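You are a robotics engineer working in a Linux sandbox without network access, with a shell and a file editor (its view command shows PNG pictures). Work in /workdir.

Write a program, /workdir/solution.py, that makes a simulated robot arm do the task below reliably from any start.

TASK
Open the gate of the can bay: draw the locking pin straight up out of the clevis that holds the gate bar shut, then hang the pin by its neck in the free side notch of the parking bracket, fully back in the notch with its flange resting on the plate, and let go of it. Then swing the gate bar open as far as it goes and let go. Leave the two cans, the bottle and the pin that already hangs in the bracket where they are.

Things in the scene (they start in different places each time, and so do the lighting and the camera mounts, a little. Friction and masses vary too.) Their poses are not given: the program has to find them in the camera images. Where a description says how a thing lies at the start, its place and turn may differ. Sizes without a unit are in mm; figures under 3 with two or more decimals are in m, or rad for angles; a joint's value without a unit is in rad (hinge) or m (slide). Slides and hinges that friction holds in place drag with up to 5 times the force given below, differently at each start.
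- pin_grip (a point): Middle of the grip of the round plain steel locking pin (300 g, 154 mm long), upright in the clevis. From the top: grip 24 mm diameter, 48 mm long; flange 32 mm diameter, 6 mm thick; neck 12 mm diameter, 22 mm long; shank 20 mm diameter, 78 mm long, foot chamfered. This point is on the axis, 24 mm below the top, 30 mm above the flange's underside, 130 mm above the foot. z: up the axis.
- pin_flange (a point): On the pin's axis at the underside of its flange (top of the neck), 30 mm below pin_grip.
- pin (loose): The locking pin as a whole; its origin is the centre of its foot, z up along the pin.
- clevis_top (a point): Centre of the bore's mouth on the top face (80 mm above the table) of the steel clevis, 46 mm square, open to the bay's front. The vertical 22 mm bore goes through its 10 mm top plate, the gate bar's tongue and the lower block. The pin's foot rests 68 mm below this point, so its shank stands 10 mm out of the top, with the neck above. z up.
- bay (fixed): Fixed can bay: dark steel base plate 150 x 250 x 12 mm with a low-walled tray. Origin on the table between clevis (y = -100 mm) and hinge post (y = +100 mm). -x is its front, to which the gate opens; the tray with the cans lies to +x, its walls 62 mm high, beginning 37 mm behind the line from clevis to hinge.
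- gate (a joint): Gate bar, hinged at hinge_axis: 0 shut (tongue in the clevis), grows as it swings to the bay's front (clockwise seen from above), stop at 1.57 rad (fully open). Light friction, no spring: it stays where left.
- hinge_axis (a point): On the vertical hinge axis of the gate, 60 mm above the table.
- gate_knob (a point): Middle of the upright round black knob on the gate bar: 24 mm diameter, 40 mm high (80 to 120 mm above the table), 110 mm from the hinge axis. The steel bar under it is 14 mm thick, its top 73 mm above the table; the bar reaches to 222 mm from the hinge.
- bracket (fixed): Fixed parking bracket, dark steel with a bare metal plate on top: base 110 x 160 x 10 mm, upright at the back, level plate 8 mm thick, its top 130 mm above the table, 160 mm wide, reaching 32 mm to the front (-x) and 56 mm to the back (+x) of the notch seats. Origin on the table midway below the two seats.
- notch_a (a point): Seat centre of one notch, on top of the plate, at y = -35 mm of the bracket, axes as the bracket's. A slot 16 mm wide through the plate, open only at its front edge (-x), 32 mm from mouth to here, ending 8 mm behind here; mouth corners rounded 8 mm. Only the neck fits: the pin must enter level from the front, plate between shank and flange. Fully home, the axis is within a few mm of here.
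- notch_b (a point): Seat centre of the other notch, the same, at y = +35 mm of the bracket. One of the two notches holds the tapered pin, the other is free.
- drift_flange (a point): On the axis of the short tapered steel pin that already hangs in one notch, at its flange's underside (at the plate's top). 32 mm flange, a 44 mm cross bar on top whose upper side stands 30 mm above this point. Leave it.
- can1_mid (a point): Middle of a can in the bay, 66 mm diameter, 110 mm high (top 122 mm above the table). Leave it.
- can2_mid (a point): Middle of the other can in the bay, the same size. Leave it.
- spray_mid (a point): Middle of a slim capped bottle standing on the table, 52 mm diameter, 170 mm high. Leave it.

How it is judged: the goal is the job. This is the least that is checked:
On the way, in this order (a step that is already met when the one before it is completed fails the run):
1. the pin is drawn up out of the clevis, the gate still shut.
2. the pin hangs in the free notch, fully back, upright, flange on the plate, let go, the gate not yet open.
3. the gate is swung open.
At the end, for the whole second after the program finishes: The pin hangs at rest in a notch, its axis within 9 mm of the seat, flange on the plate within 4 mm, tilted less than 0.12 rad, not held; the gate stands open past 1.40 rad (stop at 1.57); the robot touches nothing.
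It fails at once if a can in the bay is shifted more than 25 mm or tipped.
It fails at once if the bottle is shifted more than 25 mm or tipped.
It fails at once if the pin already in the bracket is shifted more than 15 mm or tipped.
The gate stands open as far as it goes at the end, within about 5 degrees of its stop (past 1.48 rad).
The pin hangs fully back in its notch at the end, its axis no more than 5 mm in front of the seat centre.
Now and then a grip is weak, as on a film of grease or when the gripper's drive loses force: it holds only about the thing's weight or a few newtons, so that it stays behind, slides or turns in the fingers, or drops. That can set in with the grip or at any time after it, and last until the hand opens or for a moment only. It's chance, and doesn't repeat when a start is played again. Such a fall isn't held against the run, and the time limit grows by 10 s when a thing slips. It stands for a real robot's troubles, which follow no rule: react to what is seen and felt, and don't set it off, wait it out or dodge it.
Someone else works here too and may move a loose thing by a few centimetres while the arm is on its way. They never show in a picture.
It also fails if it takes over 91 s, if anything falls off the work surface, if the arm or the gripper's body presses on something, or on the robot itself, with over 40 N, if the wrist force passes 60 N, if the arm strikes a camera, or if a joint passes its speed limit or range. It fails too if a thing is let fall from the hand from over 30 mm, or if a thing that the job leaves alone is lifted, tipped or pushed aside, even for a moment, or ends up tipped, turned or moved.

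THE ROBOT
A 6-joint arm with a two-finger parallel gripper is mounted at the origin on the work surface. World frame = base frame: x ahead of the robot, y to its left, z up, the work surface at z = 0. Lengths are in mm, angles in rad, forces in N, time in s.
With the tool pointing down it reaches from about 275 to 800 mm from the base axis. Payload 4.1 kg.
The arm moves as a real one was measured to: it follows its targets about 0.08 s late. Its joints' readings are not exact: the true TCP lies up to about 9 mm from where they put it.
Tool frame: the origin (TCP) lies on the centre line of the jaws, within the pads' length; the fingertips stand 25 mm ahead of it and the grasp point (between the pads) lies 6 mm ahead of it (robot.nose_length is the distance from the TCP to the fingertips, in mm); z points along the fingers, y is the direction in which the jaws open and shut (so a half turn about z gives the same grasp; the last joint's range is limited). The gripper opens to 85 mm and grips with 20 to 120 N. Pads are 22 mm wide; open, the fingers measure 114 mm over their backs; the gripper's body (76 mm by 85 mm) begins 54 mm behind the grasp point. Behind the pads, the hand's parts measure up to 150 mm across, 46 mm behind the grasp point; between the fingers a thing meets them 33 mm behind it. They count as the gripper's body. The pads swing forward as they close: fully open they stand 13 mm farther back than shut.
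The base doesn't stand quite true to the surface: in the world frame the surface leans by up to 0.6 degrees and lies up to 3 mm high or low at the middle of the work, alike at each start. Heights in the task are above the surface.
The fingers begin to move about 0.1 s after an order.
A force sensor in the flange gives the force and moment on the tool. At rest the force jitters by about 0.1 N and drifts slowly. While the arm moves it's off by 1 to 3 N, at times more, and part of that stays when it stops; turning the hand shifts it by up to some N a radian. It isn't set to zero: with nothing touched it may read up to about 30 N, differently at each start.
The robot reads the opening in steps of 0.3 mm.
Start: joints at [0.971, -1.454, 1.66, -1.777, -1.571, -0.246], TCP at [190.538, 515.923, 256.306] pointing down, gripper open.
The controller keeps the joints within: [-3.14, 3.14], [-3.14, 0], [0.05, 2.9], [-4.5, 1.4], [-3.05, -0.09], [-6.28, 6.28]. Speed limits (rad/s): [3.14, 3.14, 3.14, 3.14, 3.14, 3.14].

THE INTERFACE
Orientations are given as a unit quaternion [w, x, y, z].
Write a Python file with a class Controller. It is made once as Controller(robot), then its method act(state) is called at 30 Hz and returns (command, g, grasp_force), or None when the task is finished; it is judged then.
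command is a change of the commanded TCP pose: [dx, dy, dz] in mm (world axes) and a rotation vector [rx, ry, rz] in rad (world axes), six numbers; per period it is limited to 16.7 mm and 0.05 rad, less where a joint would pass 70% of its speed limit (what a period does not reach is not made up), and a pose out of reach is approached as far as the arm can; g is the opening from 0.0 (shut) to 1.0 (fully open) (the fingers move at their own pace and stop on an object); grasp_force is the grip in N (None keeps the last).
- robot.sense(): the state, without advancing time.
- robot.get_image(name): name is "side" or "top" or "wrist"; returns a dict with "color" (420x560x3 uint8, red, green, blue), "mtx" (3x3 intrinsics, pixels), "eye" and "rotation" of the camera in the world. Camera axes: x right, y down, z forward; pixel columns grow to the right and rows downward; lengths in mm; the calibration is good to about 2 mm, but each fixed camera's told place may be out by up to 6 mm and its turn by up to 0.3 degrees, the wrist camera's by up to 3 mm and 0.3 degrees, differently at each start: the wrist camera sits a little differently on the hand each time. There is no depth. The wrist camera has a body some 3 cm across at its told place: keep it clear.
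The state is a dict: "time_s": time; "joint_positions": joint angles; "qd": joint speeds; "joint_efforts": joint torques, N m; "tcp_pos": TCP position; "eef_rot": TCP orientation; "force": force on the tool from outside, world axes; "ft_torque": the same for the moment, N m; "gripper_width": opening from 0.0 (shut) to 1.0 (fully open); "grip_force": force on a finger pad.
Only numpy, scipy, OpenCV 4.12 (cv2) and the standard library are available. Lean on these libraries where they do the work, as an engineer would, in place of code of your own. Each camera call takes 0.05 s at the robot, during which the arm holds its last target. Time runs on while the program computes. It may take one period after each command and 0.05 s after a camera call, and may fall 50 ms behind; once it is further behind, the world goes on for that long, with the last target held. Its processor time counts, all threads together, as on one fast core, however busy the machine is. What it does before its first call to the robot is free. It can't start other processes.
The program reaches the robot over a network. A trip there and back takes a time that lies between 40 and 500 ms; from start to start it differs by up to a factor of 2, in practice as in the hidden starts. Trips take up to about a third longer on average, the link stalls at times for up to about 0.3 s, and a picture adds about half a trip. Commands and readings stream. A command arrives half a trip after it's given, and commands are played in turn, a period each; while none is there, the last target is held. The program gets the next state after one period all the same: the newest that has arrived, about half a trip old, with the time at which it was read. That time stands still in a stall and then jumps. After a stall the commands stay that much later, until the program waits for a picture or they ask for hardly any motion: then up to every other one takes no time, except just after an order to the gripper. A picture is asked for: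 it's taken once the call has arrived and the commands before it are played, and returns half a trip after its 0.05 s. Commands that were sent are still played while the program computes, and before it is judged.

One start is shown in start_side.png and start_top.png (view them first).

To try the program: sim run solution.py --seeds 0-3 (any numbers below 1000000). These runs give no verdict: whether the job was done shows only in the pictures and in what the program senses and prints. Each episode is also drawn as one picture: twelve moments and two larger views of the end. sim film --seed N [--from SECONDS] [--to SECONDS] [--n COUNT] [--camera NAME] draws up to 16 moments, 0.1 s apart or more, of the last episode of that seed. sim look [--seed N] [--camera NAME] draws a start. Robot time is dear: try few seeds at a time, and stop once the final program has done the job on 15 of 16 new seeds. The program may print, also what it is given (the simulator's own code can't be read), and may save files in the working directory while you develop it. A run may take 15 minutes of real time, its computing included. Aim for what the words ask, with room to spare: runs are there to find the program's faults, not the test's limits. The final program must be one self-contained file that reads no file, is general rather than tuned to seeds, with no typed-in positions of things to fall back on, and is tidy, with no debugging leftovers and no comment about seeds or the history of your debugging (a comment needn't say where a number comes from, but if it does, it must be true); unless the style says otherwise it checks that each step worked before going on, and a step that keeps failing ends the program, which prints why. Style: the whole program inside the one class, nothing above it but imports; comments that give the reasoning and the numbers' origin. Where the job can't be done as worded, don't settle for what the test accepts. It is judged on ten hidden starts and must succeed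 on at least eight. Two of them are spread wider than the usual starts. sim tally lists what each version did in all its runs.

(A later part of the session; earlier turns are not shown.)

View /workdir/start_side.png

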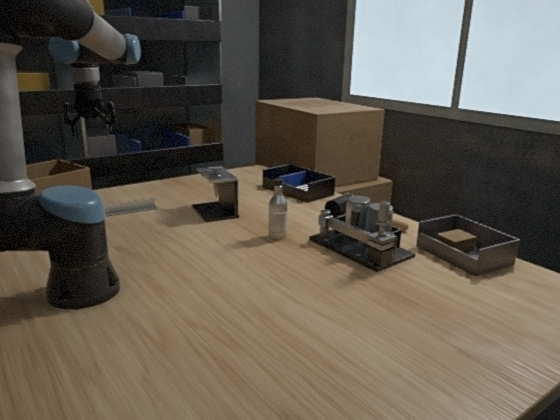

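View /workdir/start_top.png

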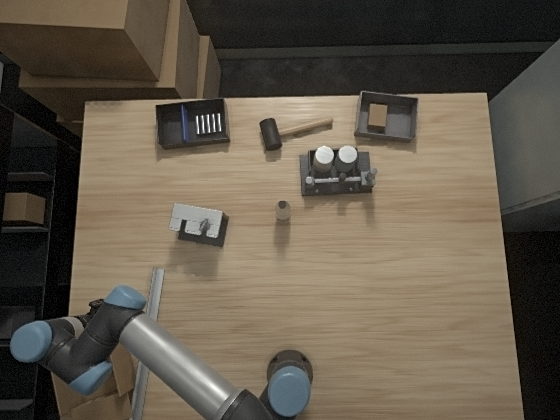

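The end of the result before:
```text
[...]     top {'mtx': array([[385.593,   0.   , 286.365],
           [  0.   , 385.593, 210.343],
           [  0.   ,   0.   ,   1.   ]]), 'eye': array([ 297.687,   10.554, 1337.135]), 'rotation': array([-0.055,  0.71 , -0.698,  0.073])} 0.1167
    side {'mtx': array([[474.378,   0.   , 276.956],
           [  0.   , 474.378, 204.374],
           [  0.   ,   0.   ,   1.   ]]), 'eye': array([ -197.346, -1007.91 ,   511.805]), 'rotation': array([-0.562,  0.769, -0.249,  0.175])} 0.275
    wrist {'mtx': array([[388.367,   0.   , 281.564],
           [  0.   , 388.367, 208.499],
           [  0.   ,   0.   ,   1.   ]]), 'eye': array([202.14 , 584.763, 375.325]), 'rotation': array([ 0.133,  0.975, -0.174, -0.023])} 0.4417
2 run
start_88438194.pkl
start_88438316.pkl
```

```bash
cd /workdir; cat > u.py <<'E'
import numpy as np, pickle, glob, cv2
from scipy.spatial.transform import Rotation as Ro
np.set_printoptions(precision=3,suppress=True,linewidth=160)
def Q(q): return Ro.from_quat([q[1],q[2],q[3],q[0]]).as_matrix()
def back(im,uv,z):
    d=Q(im['rotation'])@np.linalg.solve(im['mtx'],[uv[0],uv[1],1]); return im['eye']+d*(z-im['eye'][2])/d[2]
E
python3 -c "
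from u import *
import scipy; print(scipy.__version__, np.__version__)
d=pickle.load(open(sorted(glob.glob('d/start*'))[0],'rb'))
R=Q(d['st']['eef_rot']);print(R)
print(R.T@(d['wrist']['eye']-d['st']['tcp_pos']));print(R.T@Q(d['wrist']['rotation']))
t=d['top']
for uv,z in [((224,190),160),((168,197),90),((343,197),130),((285,197),170)]: print(back(t,uv,z))
I=[cv2.imread(f'pics/look_{i}.png')[135:255,135:415] for i in range(1,9)]
I=[cv2.resize(i,None,fx=3,fy=3,interpolation=cv2.INTER_CUBIC) for i in I]
cv2.imwrite('m.png',np.vstack([np.hstack(I[k:k+2]) for k in (0,2,4,6)]))
"
```

View /workdir/m.png

```text
1.16.1 2.3.5
[[ 0.346  0.938 -0.   ]
 [ 0.938 -0.346 -0.   ]
 [-0.     0.    -1.   ]]
[  68.599  -12.972 -119.024]
[[ 0.001 -0.964 -0.267]
 [ 1.     0.     0.001]
 [-0.    -0.267  0.964]]
[575.37  187.794 160.   ]
[565.374 386.004  90.   ]
[ 563.471 -194.634  130.   ]
[552.721  -6.31  170.   ]
```

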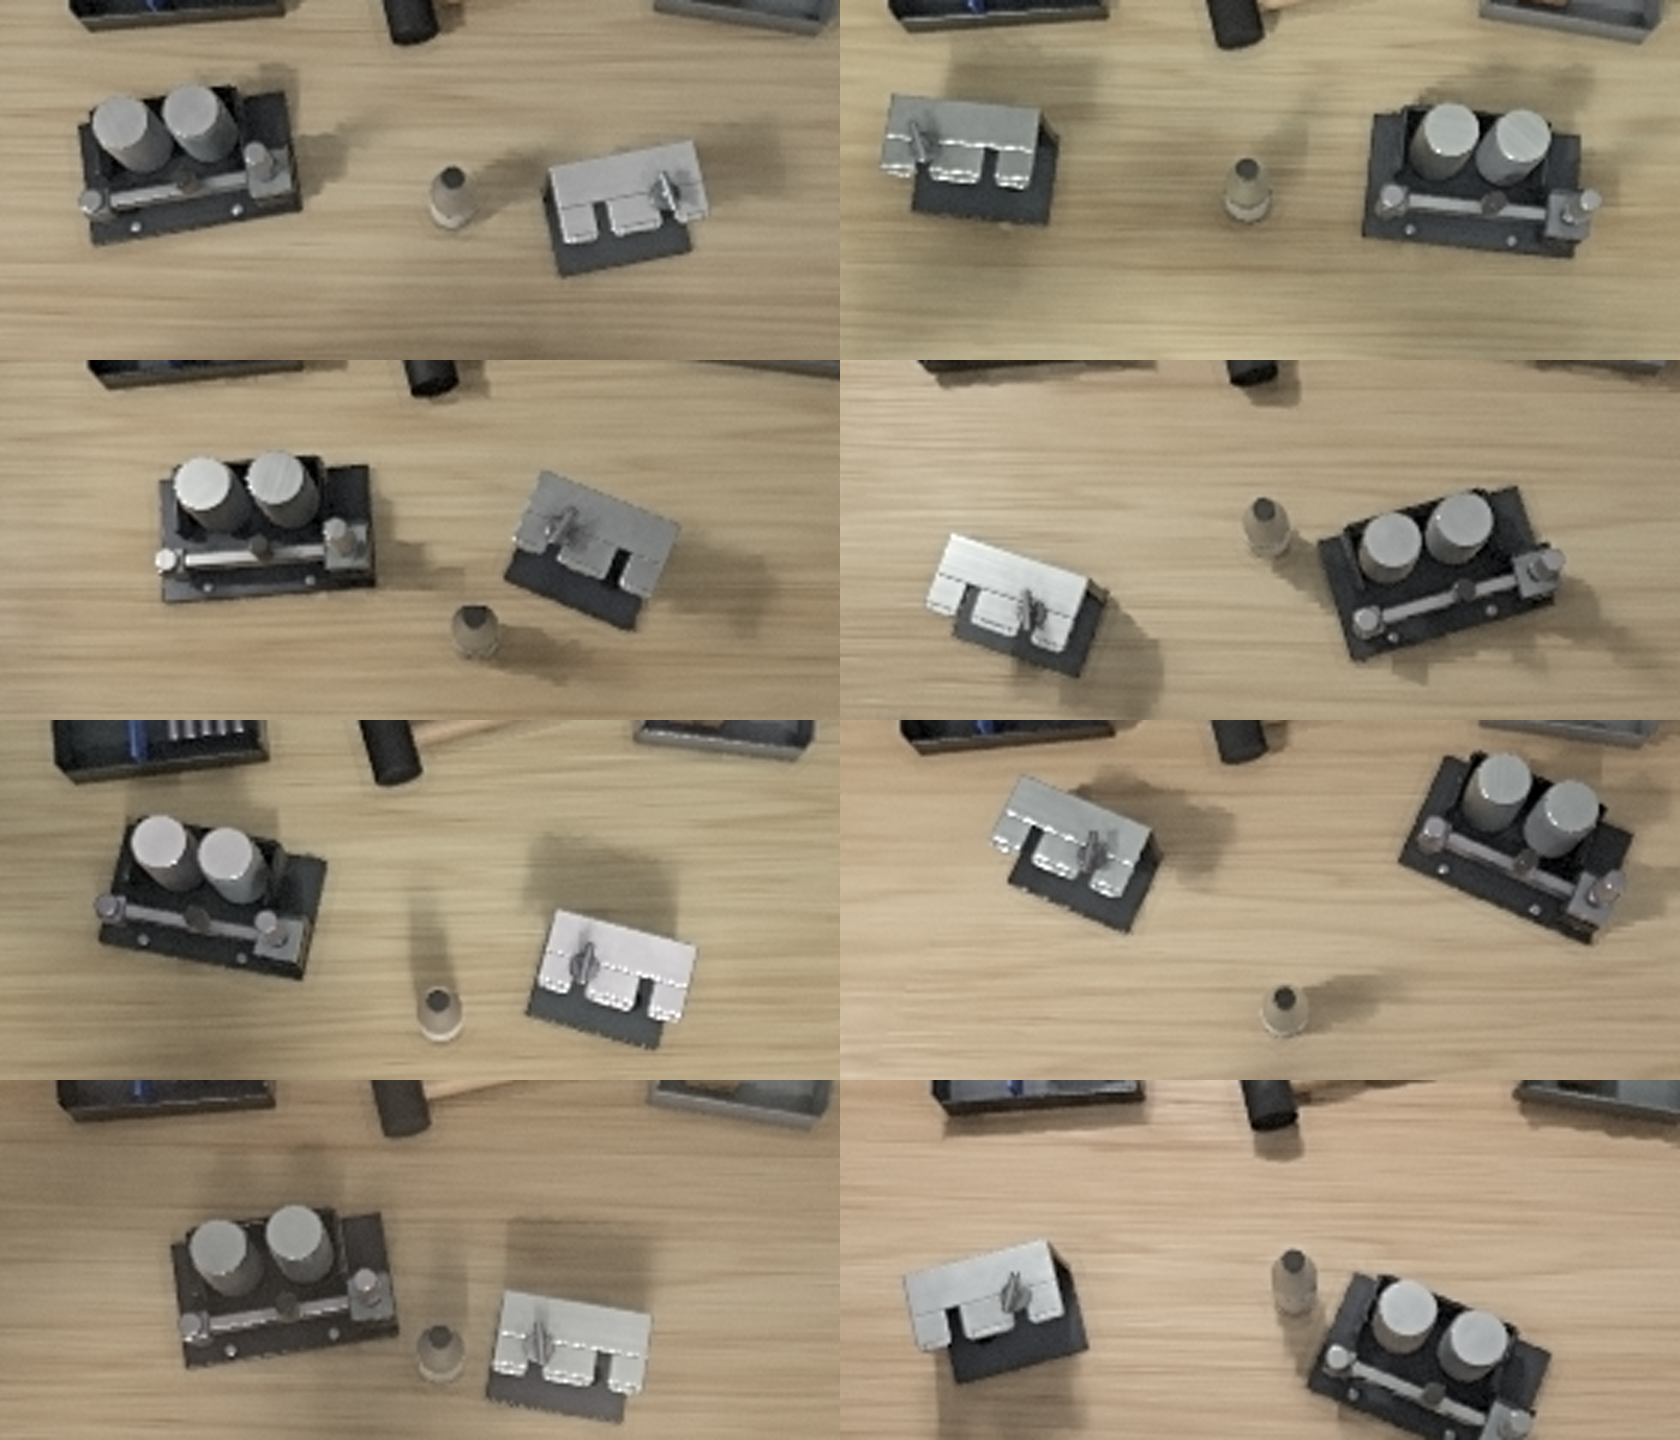

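```bash
cd /workdir; cat > p1.py <<'E'
import numpy as np, pickle, time
from scipy.spatial.transform import Rotation as Ro
class Controller:
    def __init__(s, robot):
        s.r=robot; s.gen=None; s.g=1.0; s.ims=[]; s.log=[]
    def act(s, st):
        s.st=st
        if s.gen is None:
            s.p=st['tcp_pos'].copy(); s.R=Ro.from_quat(st['eef_rot'],scalar_first=True); s.gen=s.run()
        s.log.append((st,s.p.copy()))
        return next(s.gen,None)
    def move(s,p,yaw):
        R=Ro.from_euler('z',yaw,degrees=True)*Ro.from_euler('x',np.pi)
        d=np.array(p)-s.p; w=(R*s.R.inv()).as_rotvec()
        n=int(30*max(np.linalg.norm(d)/250,np.linalg.norm(w)/0.9,0.6))
        u=(1-np.cos(np.linspace(0,np.pi,n+1)))/2
        for k in np.diff(u):
            s.p=s.p+d*k
            yield np.r_[d*k,w*k],s.g,40
        s.R=R
        for i in range(14): yield np.zeros(6),s.g,40
        im=s.r.get_image('wrist'); im['st']=s.r.sense(); s.ims.append(im)
        print(im['st']['time_s'],im['st']['tcp_pos']-s.p,im['st']['force'],im['st']['gripper_width'])
    def run(s):
        np.set_printoptions(precision=2,suppress=True)
        yield from s.move([545,270,270],10)
        s.g=0.55
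        yield from s.move([575,188,215],10)
        yield from s.move([575,188,215],100)
        yield from s.move([575,188,215],-80)
        s.g=0.28
        yield from s.move([540,-195,280],12)
        s.g=0
        yield from s.move([520,-195,205],12)
        pickle.dump((s.ims,s.log),open('d/p1.pkl','wb'))
E
sim run p1.py --seeds 0; python3 -c "
from u import *
ims,log=pickle.load(open('d/p1.pkl','rb'))
I=[cv2.resize(i['color'][...,::-1],None,fx=1.6,fy=1.6,interpolation=cv2.INTER_CUBIC) for i in ims]
cv2.imwrite('m.png',np.vstack([np.hstack(I[k:k+2]) for k in (0,2,4)]))
for i in ims:
  R=Q(i['st']['eef_rot']);print(R.T@(i['eye']-i['st']['tcp_pos']),Ro.from_matrix(R.T@Q(i['rotation'])).as_rotvec(),i.keys())
"
```

View /workdir/m.png

```text
seed 0: ran (14.73 s)
  peaks (forces smoothed over 0.04 s; joint_speed as a share of its limit): {'wrist_N': 1.79, 'joint_speed': 0.65}
  printed:
    2.275 [ 0.  0. -0.] [ 16.58  11.31 -29.35] 1.001463700234192
    3.4667 [-0.  0.  0.] [ 16.58  11.11 -29.43] 0.5506440281030445
    5.7917 [-0.  0.  0.] [  3.56  16.81 -28.63] 0.5506440281030445
    9.8583 [-0.    0.01  0.01] [ 10.07  -2.12 -28.96] 0.5506440281030445
    12.2083 [-0.    0.01  0.  ] [ 16.51  11.21 -28.95] 0.280152224824356
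    13.4083 [0. 0. 0.] [ 16.56  10.54 -28.76] 0.0
seed 0 drawn, picture: /workdir/pics/film_3_0.png
1 run
[  68.596  -12.969 -119.025] [-0.213 -0.212  1.56 ] dict_keys(['color', 'mtx', 'eye', 'rotation', 'st'])
[  68.599  -12.969 -119.017] [-0.213 -0.212  1.56 ] dict_keys(['color', 'mtx', 'eye', 'rotation', 'st'])
[  68.598  -12.971 -119.021] [-0.213 -0.212  1.56 ] dict_keys(['color', 'mtx', 'eye', 'rotation', 'st'])
[  68.601  -12.971 -119.016] [-0.213 -0.212  1.56 ] dict_keys(['color', 'mtx', 'eye', 'rotation', 'st'])
[  68.594  -12.963 -119.021] [-0.213 -0.212  1.56 ] dict_keys(['color', 'mtx', 'eye', 'rotation', 'st'])
[  68.596  -12.972 -119.017] [-0.213 -0.212  1.56 ] dict_keys(['color', 'mtx', 'eye', 'rotation', 'st'])
```

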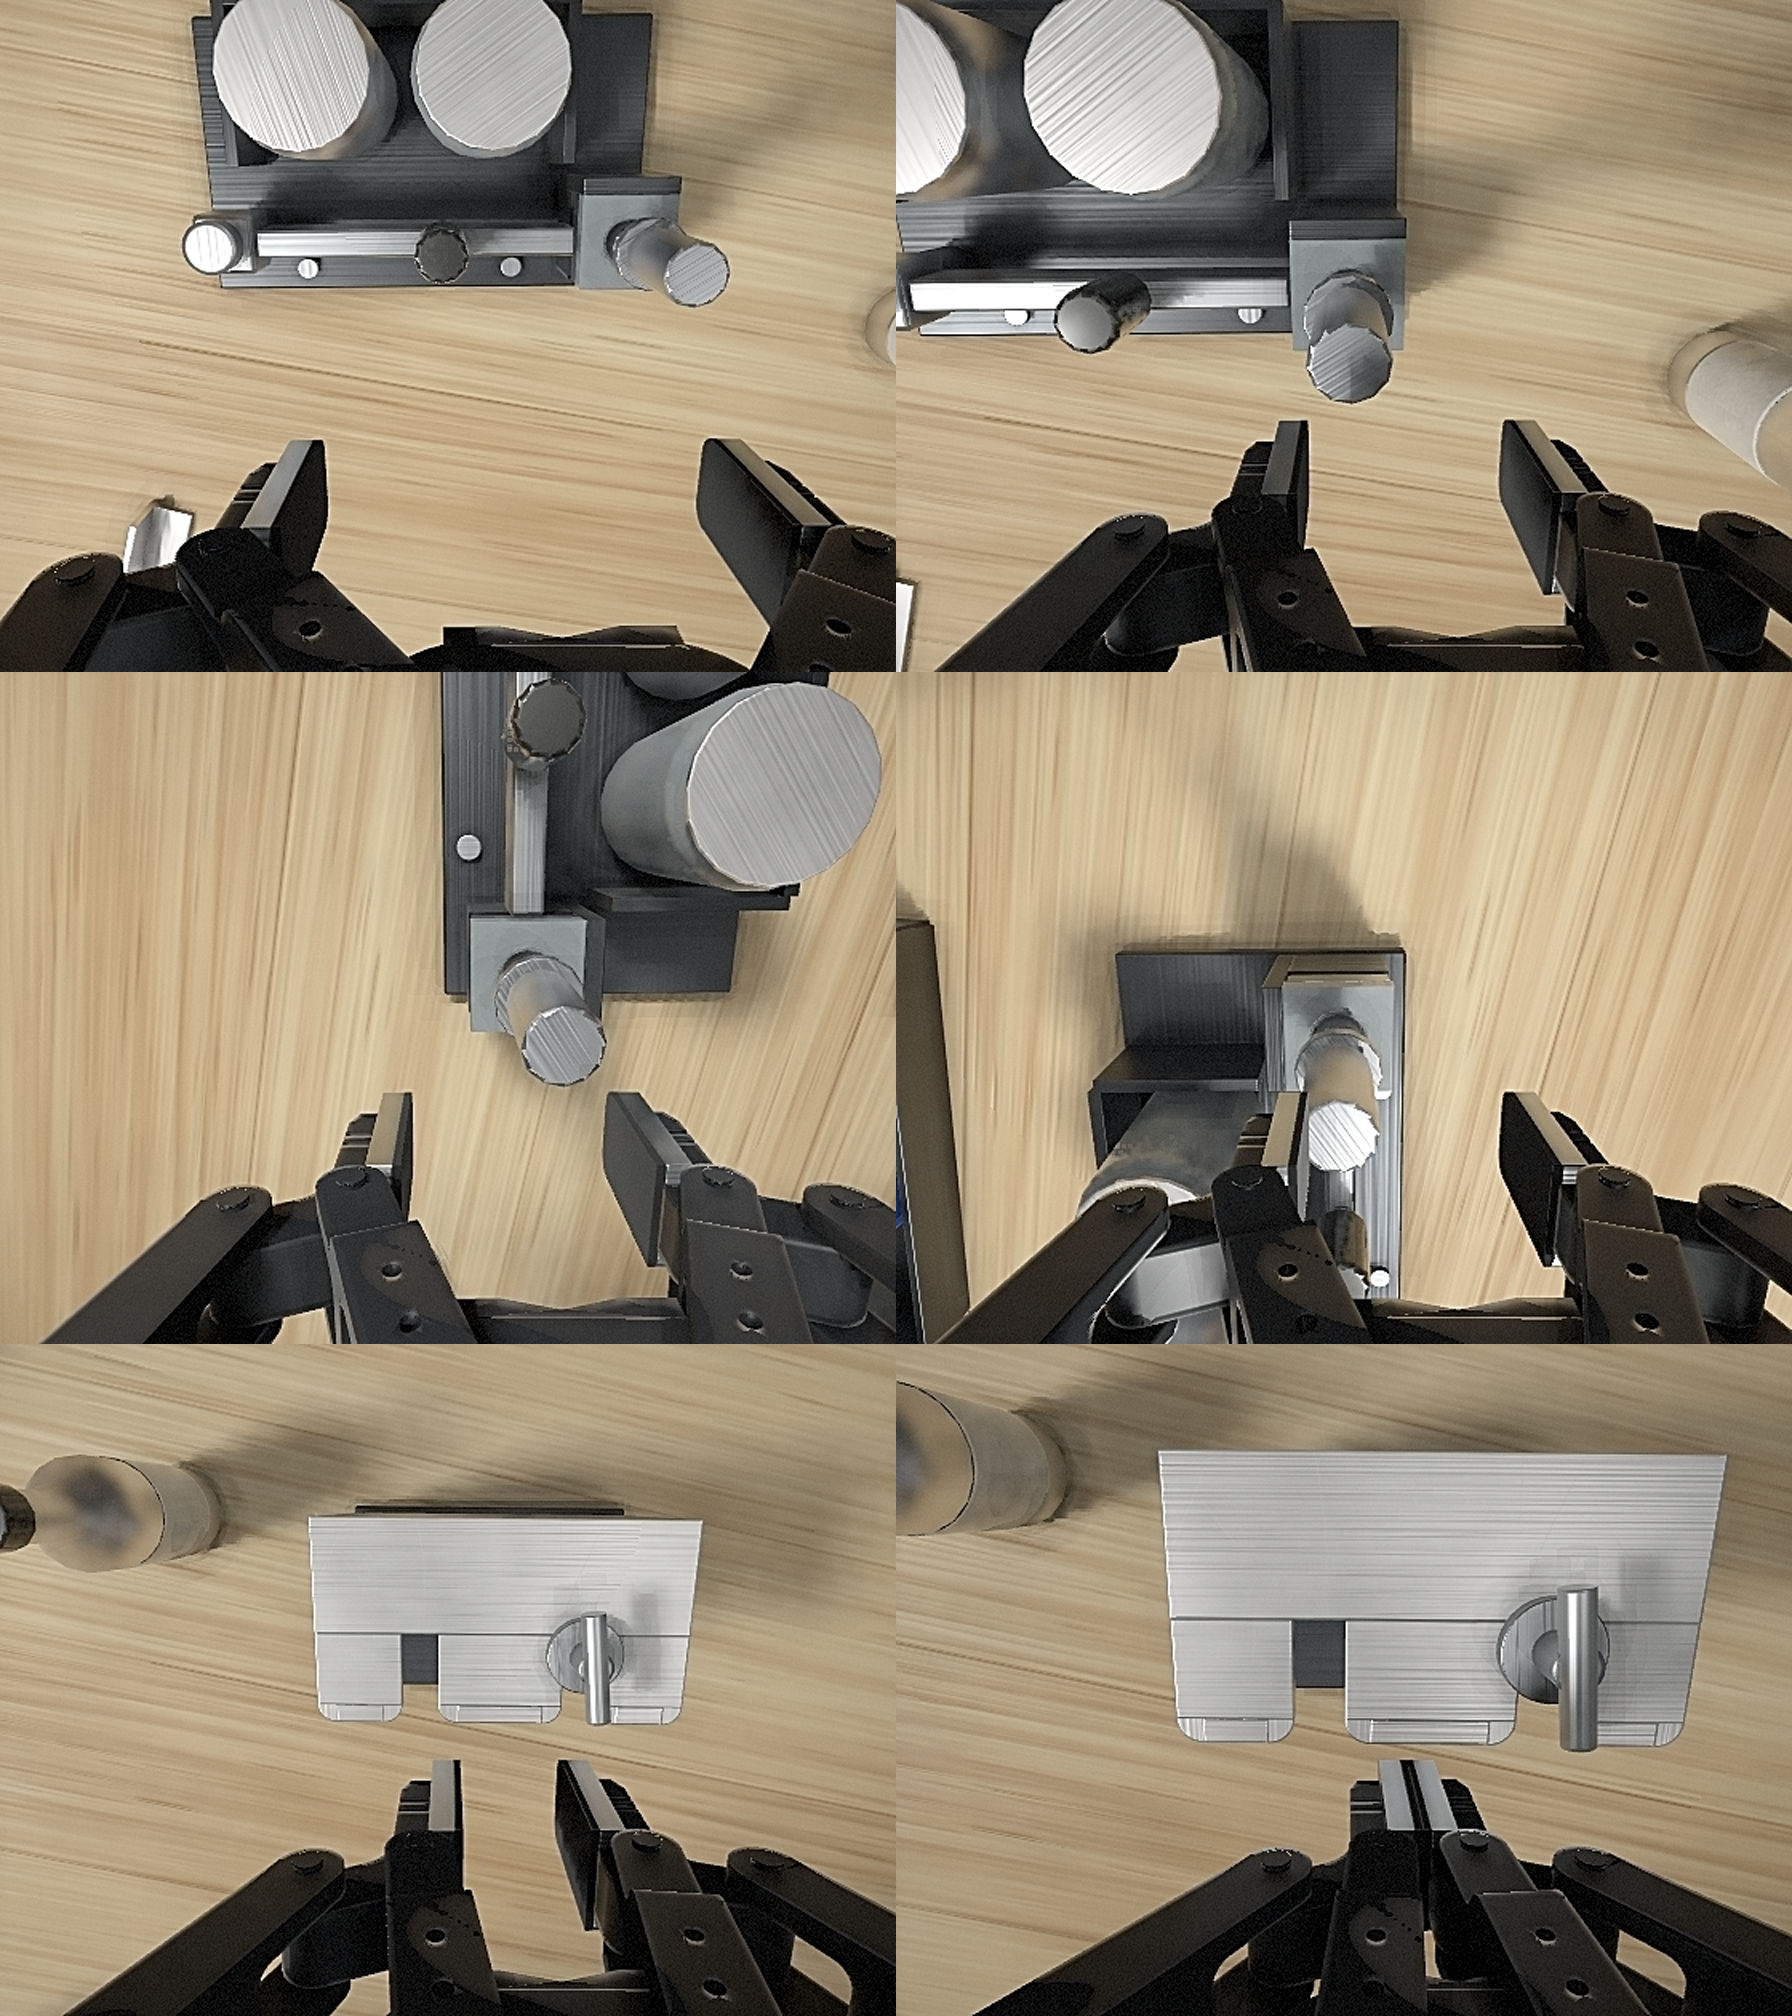

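```bash
cd /workdir; python3 -c "
from u import *
ims,log=pickle.load(open('d/p1.pkl','rb'))
def px(k,x,y): return ((x-896*(k%2)+.5)/1.6-.5,(y-672*(k//2)+.5)/1.6-.5)
def tri(obs):
  A=np.zeros((3,3));b=np.zeros(3);L=[]
  for k,x,y in obs:
    im=ims[k];d=back(im,px(k,x,y),0)-im['eye'];d/=np.linalg.norm(d);M=np.eye(3)-np.outer(d,d);A+=M;b+=M@im['eye'];L.append((M,im['eye']))
  p=np.linalg.solve(A,b);return p,[round(np.linalg.norm(M@(p-e)),1) for M,e in L]
print('pin',tri([(0,697,274),(1,1350,362),(2,564,1046),(3,1343,1136)]),tri([(0,697,274),(1,1350,362)]))
for k,x,y in [(0,697,274),(1,1350,362),(2,564,1046),(3,1343,1136)]: print(back(ims[k],px(k,x,y),166))
print('knob',tri([(0,441,255),(1,1087,320)]))
P=back(ims[0],px(0,697,274),166);K=back(ims[0],px(0,441,255),120)
ey=(K-P)[:2];print(np.linalg.norm(ey));ey/=np.linalg.norm(ey);ex=np.array([ey[1],-ey[0]]);O=P[:2]+100*ey;print(O,np.degrees(np.arctan2(ex[1],ex[0])))
def L(n,k,x,y,z): 
  p=back(ims[k],px(k,x,y),z)[:2]-O;print(n,p@ex,p@ey)
L('base',0,192,17,12);L('base',0,653,15,12);L('base',0,220,288,12);L('basef',0,560,285,12)
L('clev',0,582,194,80);L('clev',0,680,194,80);L('clev',0,579,289,80);L('clevb',0,682,179,80)
for z in (80,85,90,95):L('hinge',0,209,246,z);L('hinge',0,183,246,z)
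L('bar',0,258,232,73);L('bar',0,258,255,73);L('bar',0,570,229,73);L('bar',0,570,253,73)
L('bolt',0,308,268,15);L('bolt',0,511,267,15);L('can',0,291,72,122);L('can',0,493,72,122)
p0=back(ims[4],px(4,421,1634),130)[:2];a=back(ims[4],px(4,309,1517),130)[:2];b=back(ims[4],px(4,702,1521),130)[:2]
ey=a-b;print(np.linalg.norm(ey));ey/=np.linalg.norm(ey);ex=np.array([ey[1],-ey[0]]);O=(a+b)/2-56*ex;print(O,np.degrees(np.arctan2(ex[1],ex[0])))
L('n',4,421,1634,130);L('basef',4,420,1684,10);L('baseb',4,356,1506,0);L('baseb',4,623,1508,0);L('front',4,490,1723,130)
"

```

```bash
cd /workdir; for s in $(seq 8 31); do sim look --seed $s --camera top; done >/tmp/l.txt; head -1 /tmp/l.txt; python3 -c "
import cv2,numpy as np
I=[cv2.imread(l.split()[1])[90:300,110:450] for l in open('/tmp/l.txt')]
cv2.imwrite('m.png',cv2.resize(np.vstack([np.hstack(I[k:k+4]) for k in range(0,24,4)]),None,fx=1.3,fy=1.3))"
```

View /workdir/m.png

```text
pin (array([588.496, 203.587, 175.407]), [np.float64(0.4), np.float64(1.2), np.float64(1.7), np.float64(2.1)]) (array([588.016, 202.386, 171.682]), [np.float64(0.3), np.float64(0.3)])
[587.194 199.8   166.   ]
[586.446 202.17  166.   ]
[592.415 201.373 166.   ]
[585.616 208.356 166.   ]
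knob (array([572.093, 292.145, 124.648]), [np.float64(0.3), np.float64(0.3)])
93.55909836135385
[570.028 298.316] 9.884298616184099
base 115.5676741400821 132.30155811946506
base 117.24224580485027 -121.90447637957554
base -36.4264991659327 131.55004820110958
basef -34.026254560308004 -78.11633008413527
clev 24.070134139755815 -74.3840581949008
clev 24.191181148000886 -121.99817861535566
clev -22.87687320602736 -75.63456932382083
clevb 31.26516712927539 -122.24870495268078
hinge -1.6155380823878014 109.343551984979
hinge -1.6479267990802509 122.25065099854172
hinge -0.9575172362576623 107.40468851644677
hinge -0.9893819016682569 120.10294993238641
hinge -0.2994963901276296 105.46582504791455
hinge -0.330837004256143 117.95524886623116
hinge 0.35852445600250343 103.52696157938226
hinge 0.3277078931558608 115.80754780007591
bar 4.583317489692809 86.614116591911
bar -7.056372099982379 87.54874964611005
bar 6.481133882814672 -70.79699180745477
bar -5.637016558263869 -71.44913832603063
bolt -23.351086329792555 75.8442699361624
bolt -22.432384863729894 -47.30689258051338
can 73.37870634226105 53.292988604824004
can 73.58952136691941 -27.354660097053166
164.93198034539083
[ 549.057 -202.932] 11.465722227441777
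n 6.544218237919487 35.67230576572768
basef -50.98188420475734 41.99049484395493
baseb 60.382669596871125 81.69196359104697
baseb 60.82014831217474 -83.65549033442694
front -34.68166289623998 4.159970324883826
```

```text
picture: /workdir/pics/look_11.png
```

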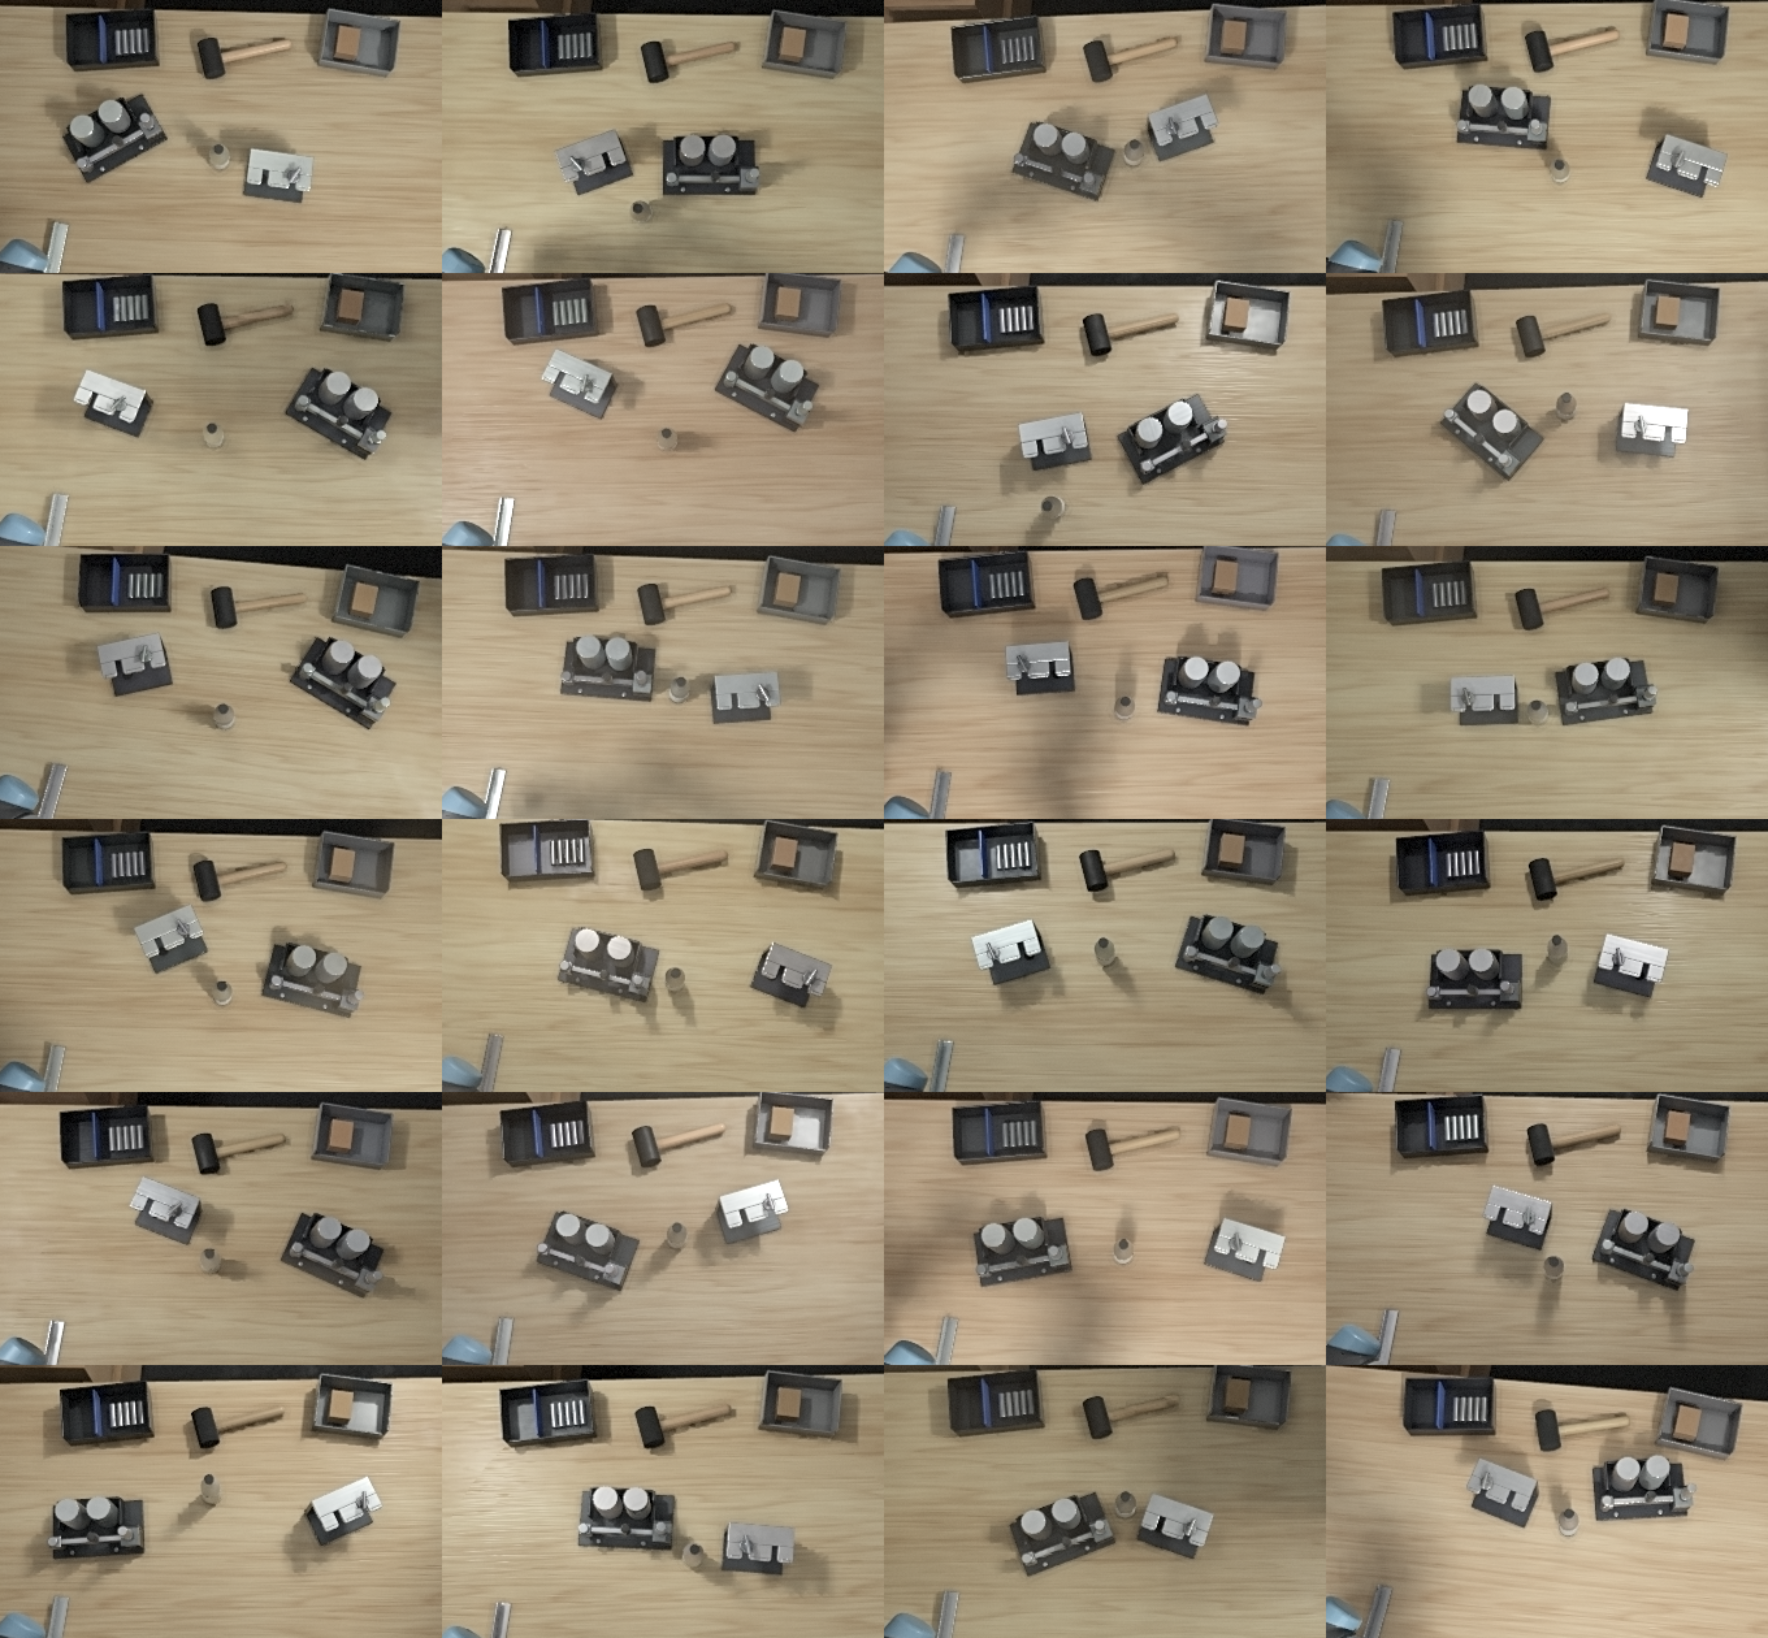

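```bash
cd /workdir; cat > vis.py <<'E'
import cv2
import numpy as np
from scipy.ndimage import map_coordinates
from scipy.optimize import least_squares
from scipy.spatial.transform import Rotation


class Controller:
    @staticmethod
    def rz(a):
        return Rotation.from_euler("z", a).as_matrix()

    @staticmethod
    def project(view, pts):
        h = (np.asarray(pts, float) - view["eye"]) @ view["R"] @ view["mtx"].T
        return h[..., :2] / np.maximum(h[..., 2:], 1.0)

    @staticmethod
    def sample(image, uv):
        return map_coordinates(image, [uv[..., 1], uv[..., 0]], order=1, mode="constant")

    def prepare(self, view):
        view["R"] = Rotation.from_quat(view["rotation"], scalar_first=True).as_matrix()
        rgb = cv2.GaussianBlur(view["color"].astype(np.float32), (0, 0), 0.8)
        light = rgb.mean(2)
        warmth = (rgb[..., 0] - rgb[..., 2]) / (light + 10)
        wood = (warmth > 0.2) & (light > 70)
        view["grey"] = np.clip(1 - warmth / np.median(warmth[wood]), 0, 1)
        view["light"] = light / np.median(light[wood])
        return view

    def overview(self, view):
        step = 4.0
        X, Y = np.meshgrid(np.arange(100, 950, step), np.arange(-800, 800, step), indexing="ij")
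        reach = (np.hypot(X, Y) > 275) & (np.hypot(X, Y) < 800) & (X > 0.7 * abs(Y))
        steel = np.clip(2.5 * (view["grey"] - 0.2), 0, 1)
        shine = steel * np.clip(2.5 * (view["light"] - 0.35), 0, 1)
        def layer(image, z):
            return self.sample(image, self.project(view, np.dstack([X, Y, 0 * X + z])))
        def contrast(image, inner, outer):
            outer = outer & ~inner
            return cv2.filter2D(image, -1, (inner / inner.sum() - outer / outer.sum()).astype(np.float32))
        ground, bar, top = layer(steel, 11), layer(shine, 73), layer(shine, 126)
        ktop = layer(steel,130)
        U, V = np.mgrid[-45:46, -45:46] * step
        best = {"bay": (0,), "bracket": (0,)}
        maps={"bay":[], "bracket":[]}
        yaws=np.radians(np.arange(-80, 81, 4))
        for yaw in yaws:
            x, y = U * np.cos(yaw) + V * np.sin(yaw), V * np.cos(yaw) - U * np.sin(yaw)
            def box(x0, x1, half, grow=0):
                return (x > x0 - grow) & (x < x1 + grow) & (abs(y) < half + grow)
            cans = np.hypot(x - 73, abs(y - 10) - 39) < 33
            maps["bay"].append(contrast(ground, box(-35, 115, 125), box(-35, 115, 125, 16))
                + 0.5*contrast(bar, box(-6, 6, 80), box(-20, 20, 80)) + 0.5*contrast(top, cans, box(25, 120, 105)))
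            maps["bracket"].append(contrast(top, box(-32, 56, 80), box(-32, 56, 80, 16))
                + contrast(ground, box(-50, 60, 80), box(-50, 60, 80, 16)))
        out=[]
        for name,rad in (("bay",(-35,115,125)),("bracket",(-50,60,80))):
            score=np.array(maps[name])*reach
            k,i,j=np.unravel_index(score.argmax(),score.shape)
            pose=np.array([X[i,j],Y[i,j],0,yaws[k]])
            out.append((pose,score[k,i,j]))
            c=pose[:2]+self.rz(pose[3])[:2,0]*(rad[0]+rad[1])/2
            reach=reach&(np.hypot(X-c[0],Y-c[1])>150)
        return out
E
cat > t1.py <<'E'
from u import *; import vis,time
c=vis.Controller()
t=pickle.load(open(sorted(glob.glob('d/start*'))[0],'rb'))['top']
O=[]
for i in list(range(1,9))+list(range(11,35)):
    im=cv2.imread(f'pics/look_{i}.png'); v=c.prepare(dict(t,color=im[...,::-1].copy()))
    t0=time.time();o=c.overview(v);print(i,o[0][0],round(o[0][1],2),o[1][0],round(o[1][1],2),round(time.time()-t0,2))
    for (p,s),(a,b,h,z) in zip(o,[(-35,115,125,12),(-32,56,80,130)]):
        P=np.array([[a,-h,z],[b,-h,z],[b,h,z],[a,h,z]])@c.rz(p[3]).T+p[:3]
        cv2.polylines(im,[np.round(c.project(v,P)).astype(int)],False,(0,0,255))
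    O.append(im[110:280,130:430])
cv2.imwrite('m.png',cv2.resize(np.vstack([np.hstack(O[k:k+4]) for k in range(0,32,4)]),None,fx=1.3,fy=1.3))
E
python3 t1.py
```

View /workdir/m.png

```text
1 [568.   300.     0.     0.14] 1.34 [ 548.    -200.       0.       0.209] 1.16 0.49
2 [ 552.   -220.      0.     -0.07] 1.36 [596.   356.     0.    -0.07] 1.28 0.48
3 [564.   216.     0.     0.07] 1.34 [ 568.    -160.       0.      -0.349] 1.2 0.47
4 [ 520.    -184.       0.       0.279] 1.45 [500.    300.      0.     -0.279] 1.23 0.48
5 [552.    284.      0.     -0.209] 1.44 [ 488.    -184.       0.      -0.279] 1.22 0.47
6 [ 624.    -260.       0.      -0.419] 1.35 [628.    244.      0.     -0.349] 1.22 0.48
7 [520.    184.      0.      0.209] 1.33 [ 480.    -108.       0.       1.396] 1.05 0.47
8 [ 432.    -148.       0.      -0.419] 1.42 [516.    324.      0.      0.279] 1.23 0.47
11 [556.    280.      0.      0.559] 1.43 [ 476.   -136.      0.     -0.14] 1.25 0.47
12 [ 472. -112.    0.    0.] 1.49 [508.    188.      0.      0.349] 1.28 0.47
13 [488.    136.      0.     -0.279] 1.41 [ 604.    -192.       0.       0.349] 1.16 0.49
14 [600.   136.     0.    -0.07] 1.37 [ 504.    -344.       0.      -0.349] 1.26 0.47
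15 [ 556.    -288.       0.      -0.559] 1.38 [592.    296.      0.     -0.349] 1.28 0.47
16 [ 624.    -256.       0.      -0.489] 1.26 [648.    236.      0.     -0.349] 1.11 0.47
17 [ 484.    -184.       0.       0.489] 1.32 [492.    136.      0.      0.209] 1.27 0.48
18 [504.    188.      0.     -0.698] 1.37 [ 540.    -228.       0.       1.396] 0.99 0.49
19 [ 568.    -300.       0.      -0.559] 1.34 [628.    236.      0.      0.279] 1.29 0.48
20 [588.   164.     0.    -0.07] 1.28 [ 544.   -200.      0.      0.07] 1.22 0.48
21 [ 532.   -256.      0.     -0.14] 1.31 [616.   180.     0.     0.07] 1.24 0.48
22 [ 528.   -144.      0.      0.14] 1.34 [532.   172.     0.     0.07] 1.2 0.47
23 [ 492.    -228.       0.      -0.209] 1.19 [624.    140.      0.      0.419] 1.31 0.48
24 [528.    172.      0.     -0.209] 1.19 [ 528.    -316.       0.      -0.349] 1.27 0.48
25 [ 564.    -308.       0.      -0.279] 1.33 [584.    256.      0.      0.349] 1.15 0.48
26 [484. 208.   0.   0.] 1.47 [ 556.    -200.       0.      -0.279] 1.04 0.47
27 [ 488.    -276.       0.      -0.419] 1.32 [628.    160.      0.     -0.349] 1.18 0.47
28 [496.    232.      0.     -0.349] 1.4 [ 628.    -224.       0.       0.279] 1.1 0.48
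29 [488.    228.      0.      0.209] 1.42 [ 528.    -348.       0.      -0.349] 1.2 0.48
30 [ 504.    -236.       0.      -0.349] 1.34 [608.     92.      0.     -0.279] 1.23 0.48
31 [476.   344.     0.     0.07] 1.43 [ 560.    -308.       0.       0.419] 1.15 0.48
32 [504.   116.     0.    -0.07] 1.32 [ 456.   -228.      0.     -0.07] 1.2 0.47
33 [468.    116.      0.      0.349] 1.45 [ 516.    -164.       0.      -0.279] 1.25 0.48
34 [ 588.   -244.      0.      0.07] 1.31 [600.    132.      0.     -0.349] 1.21 0.47
```

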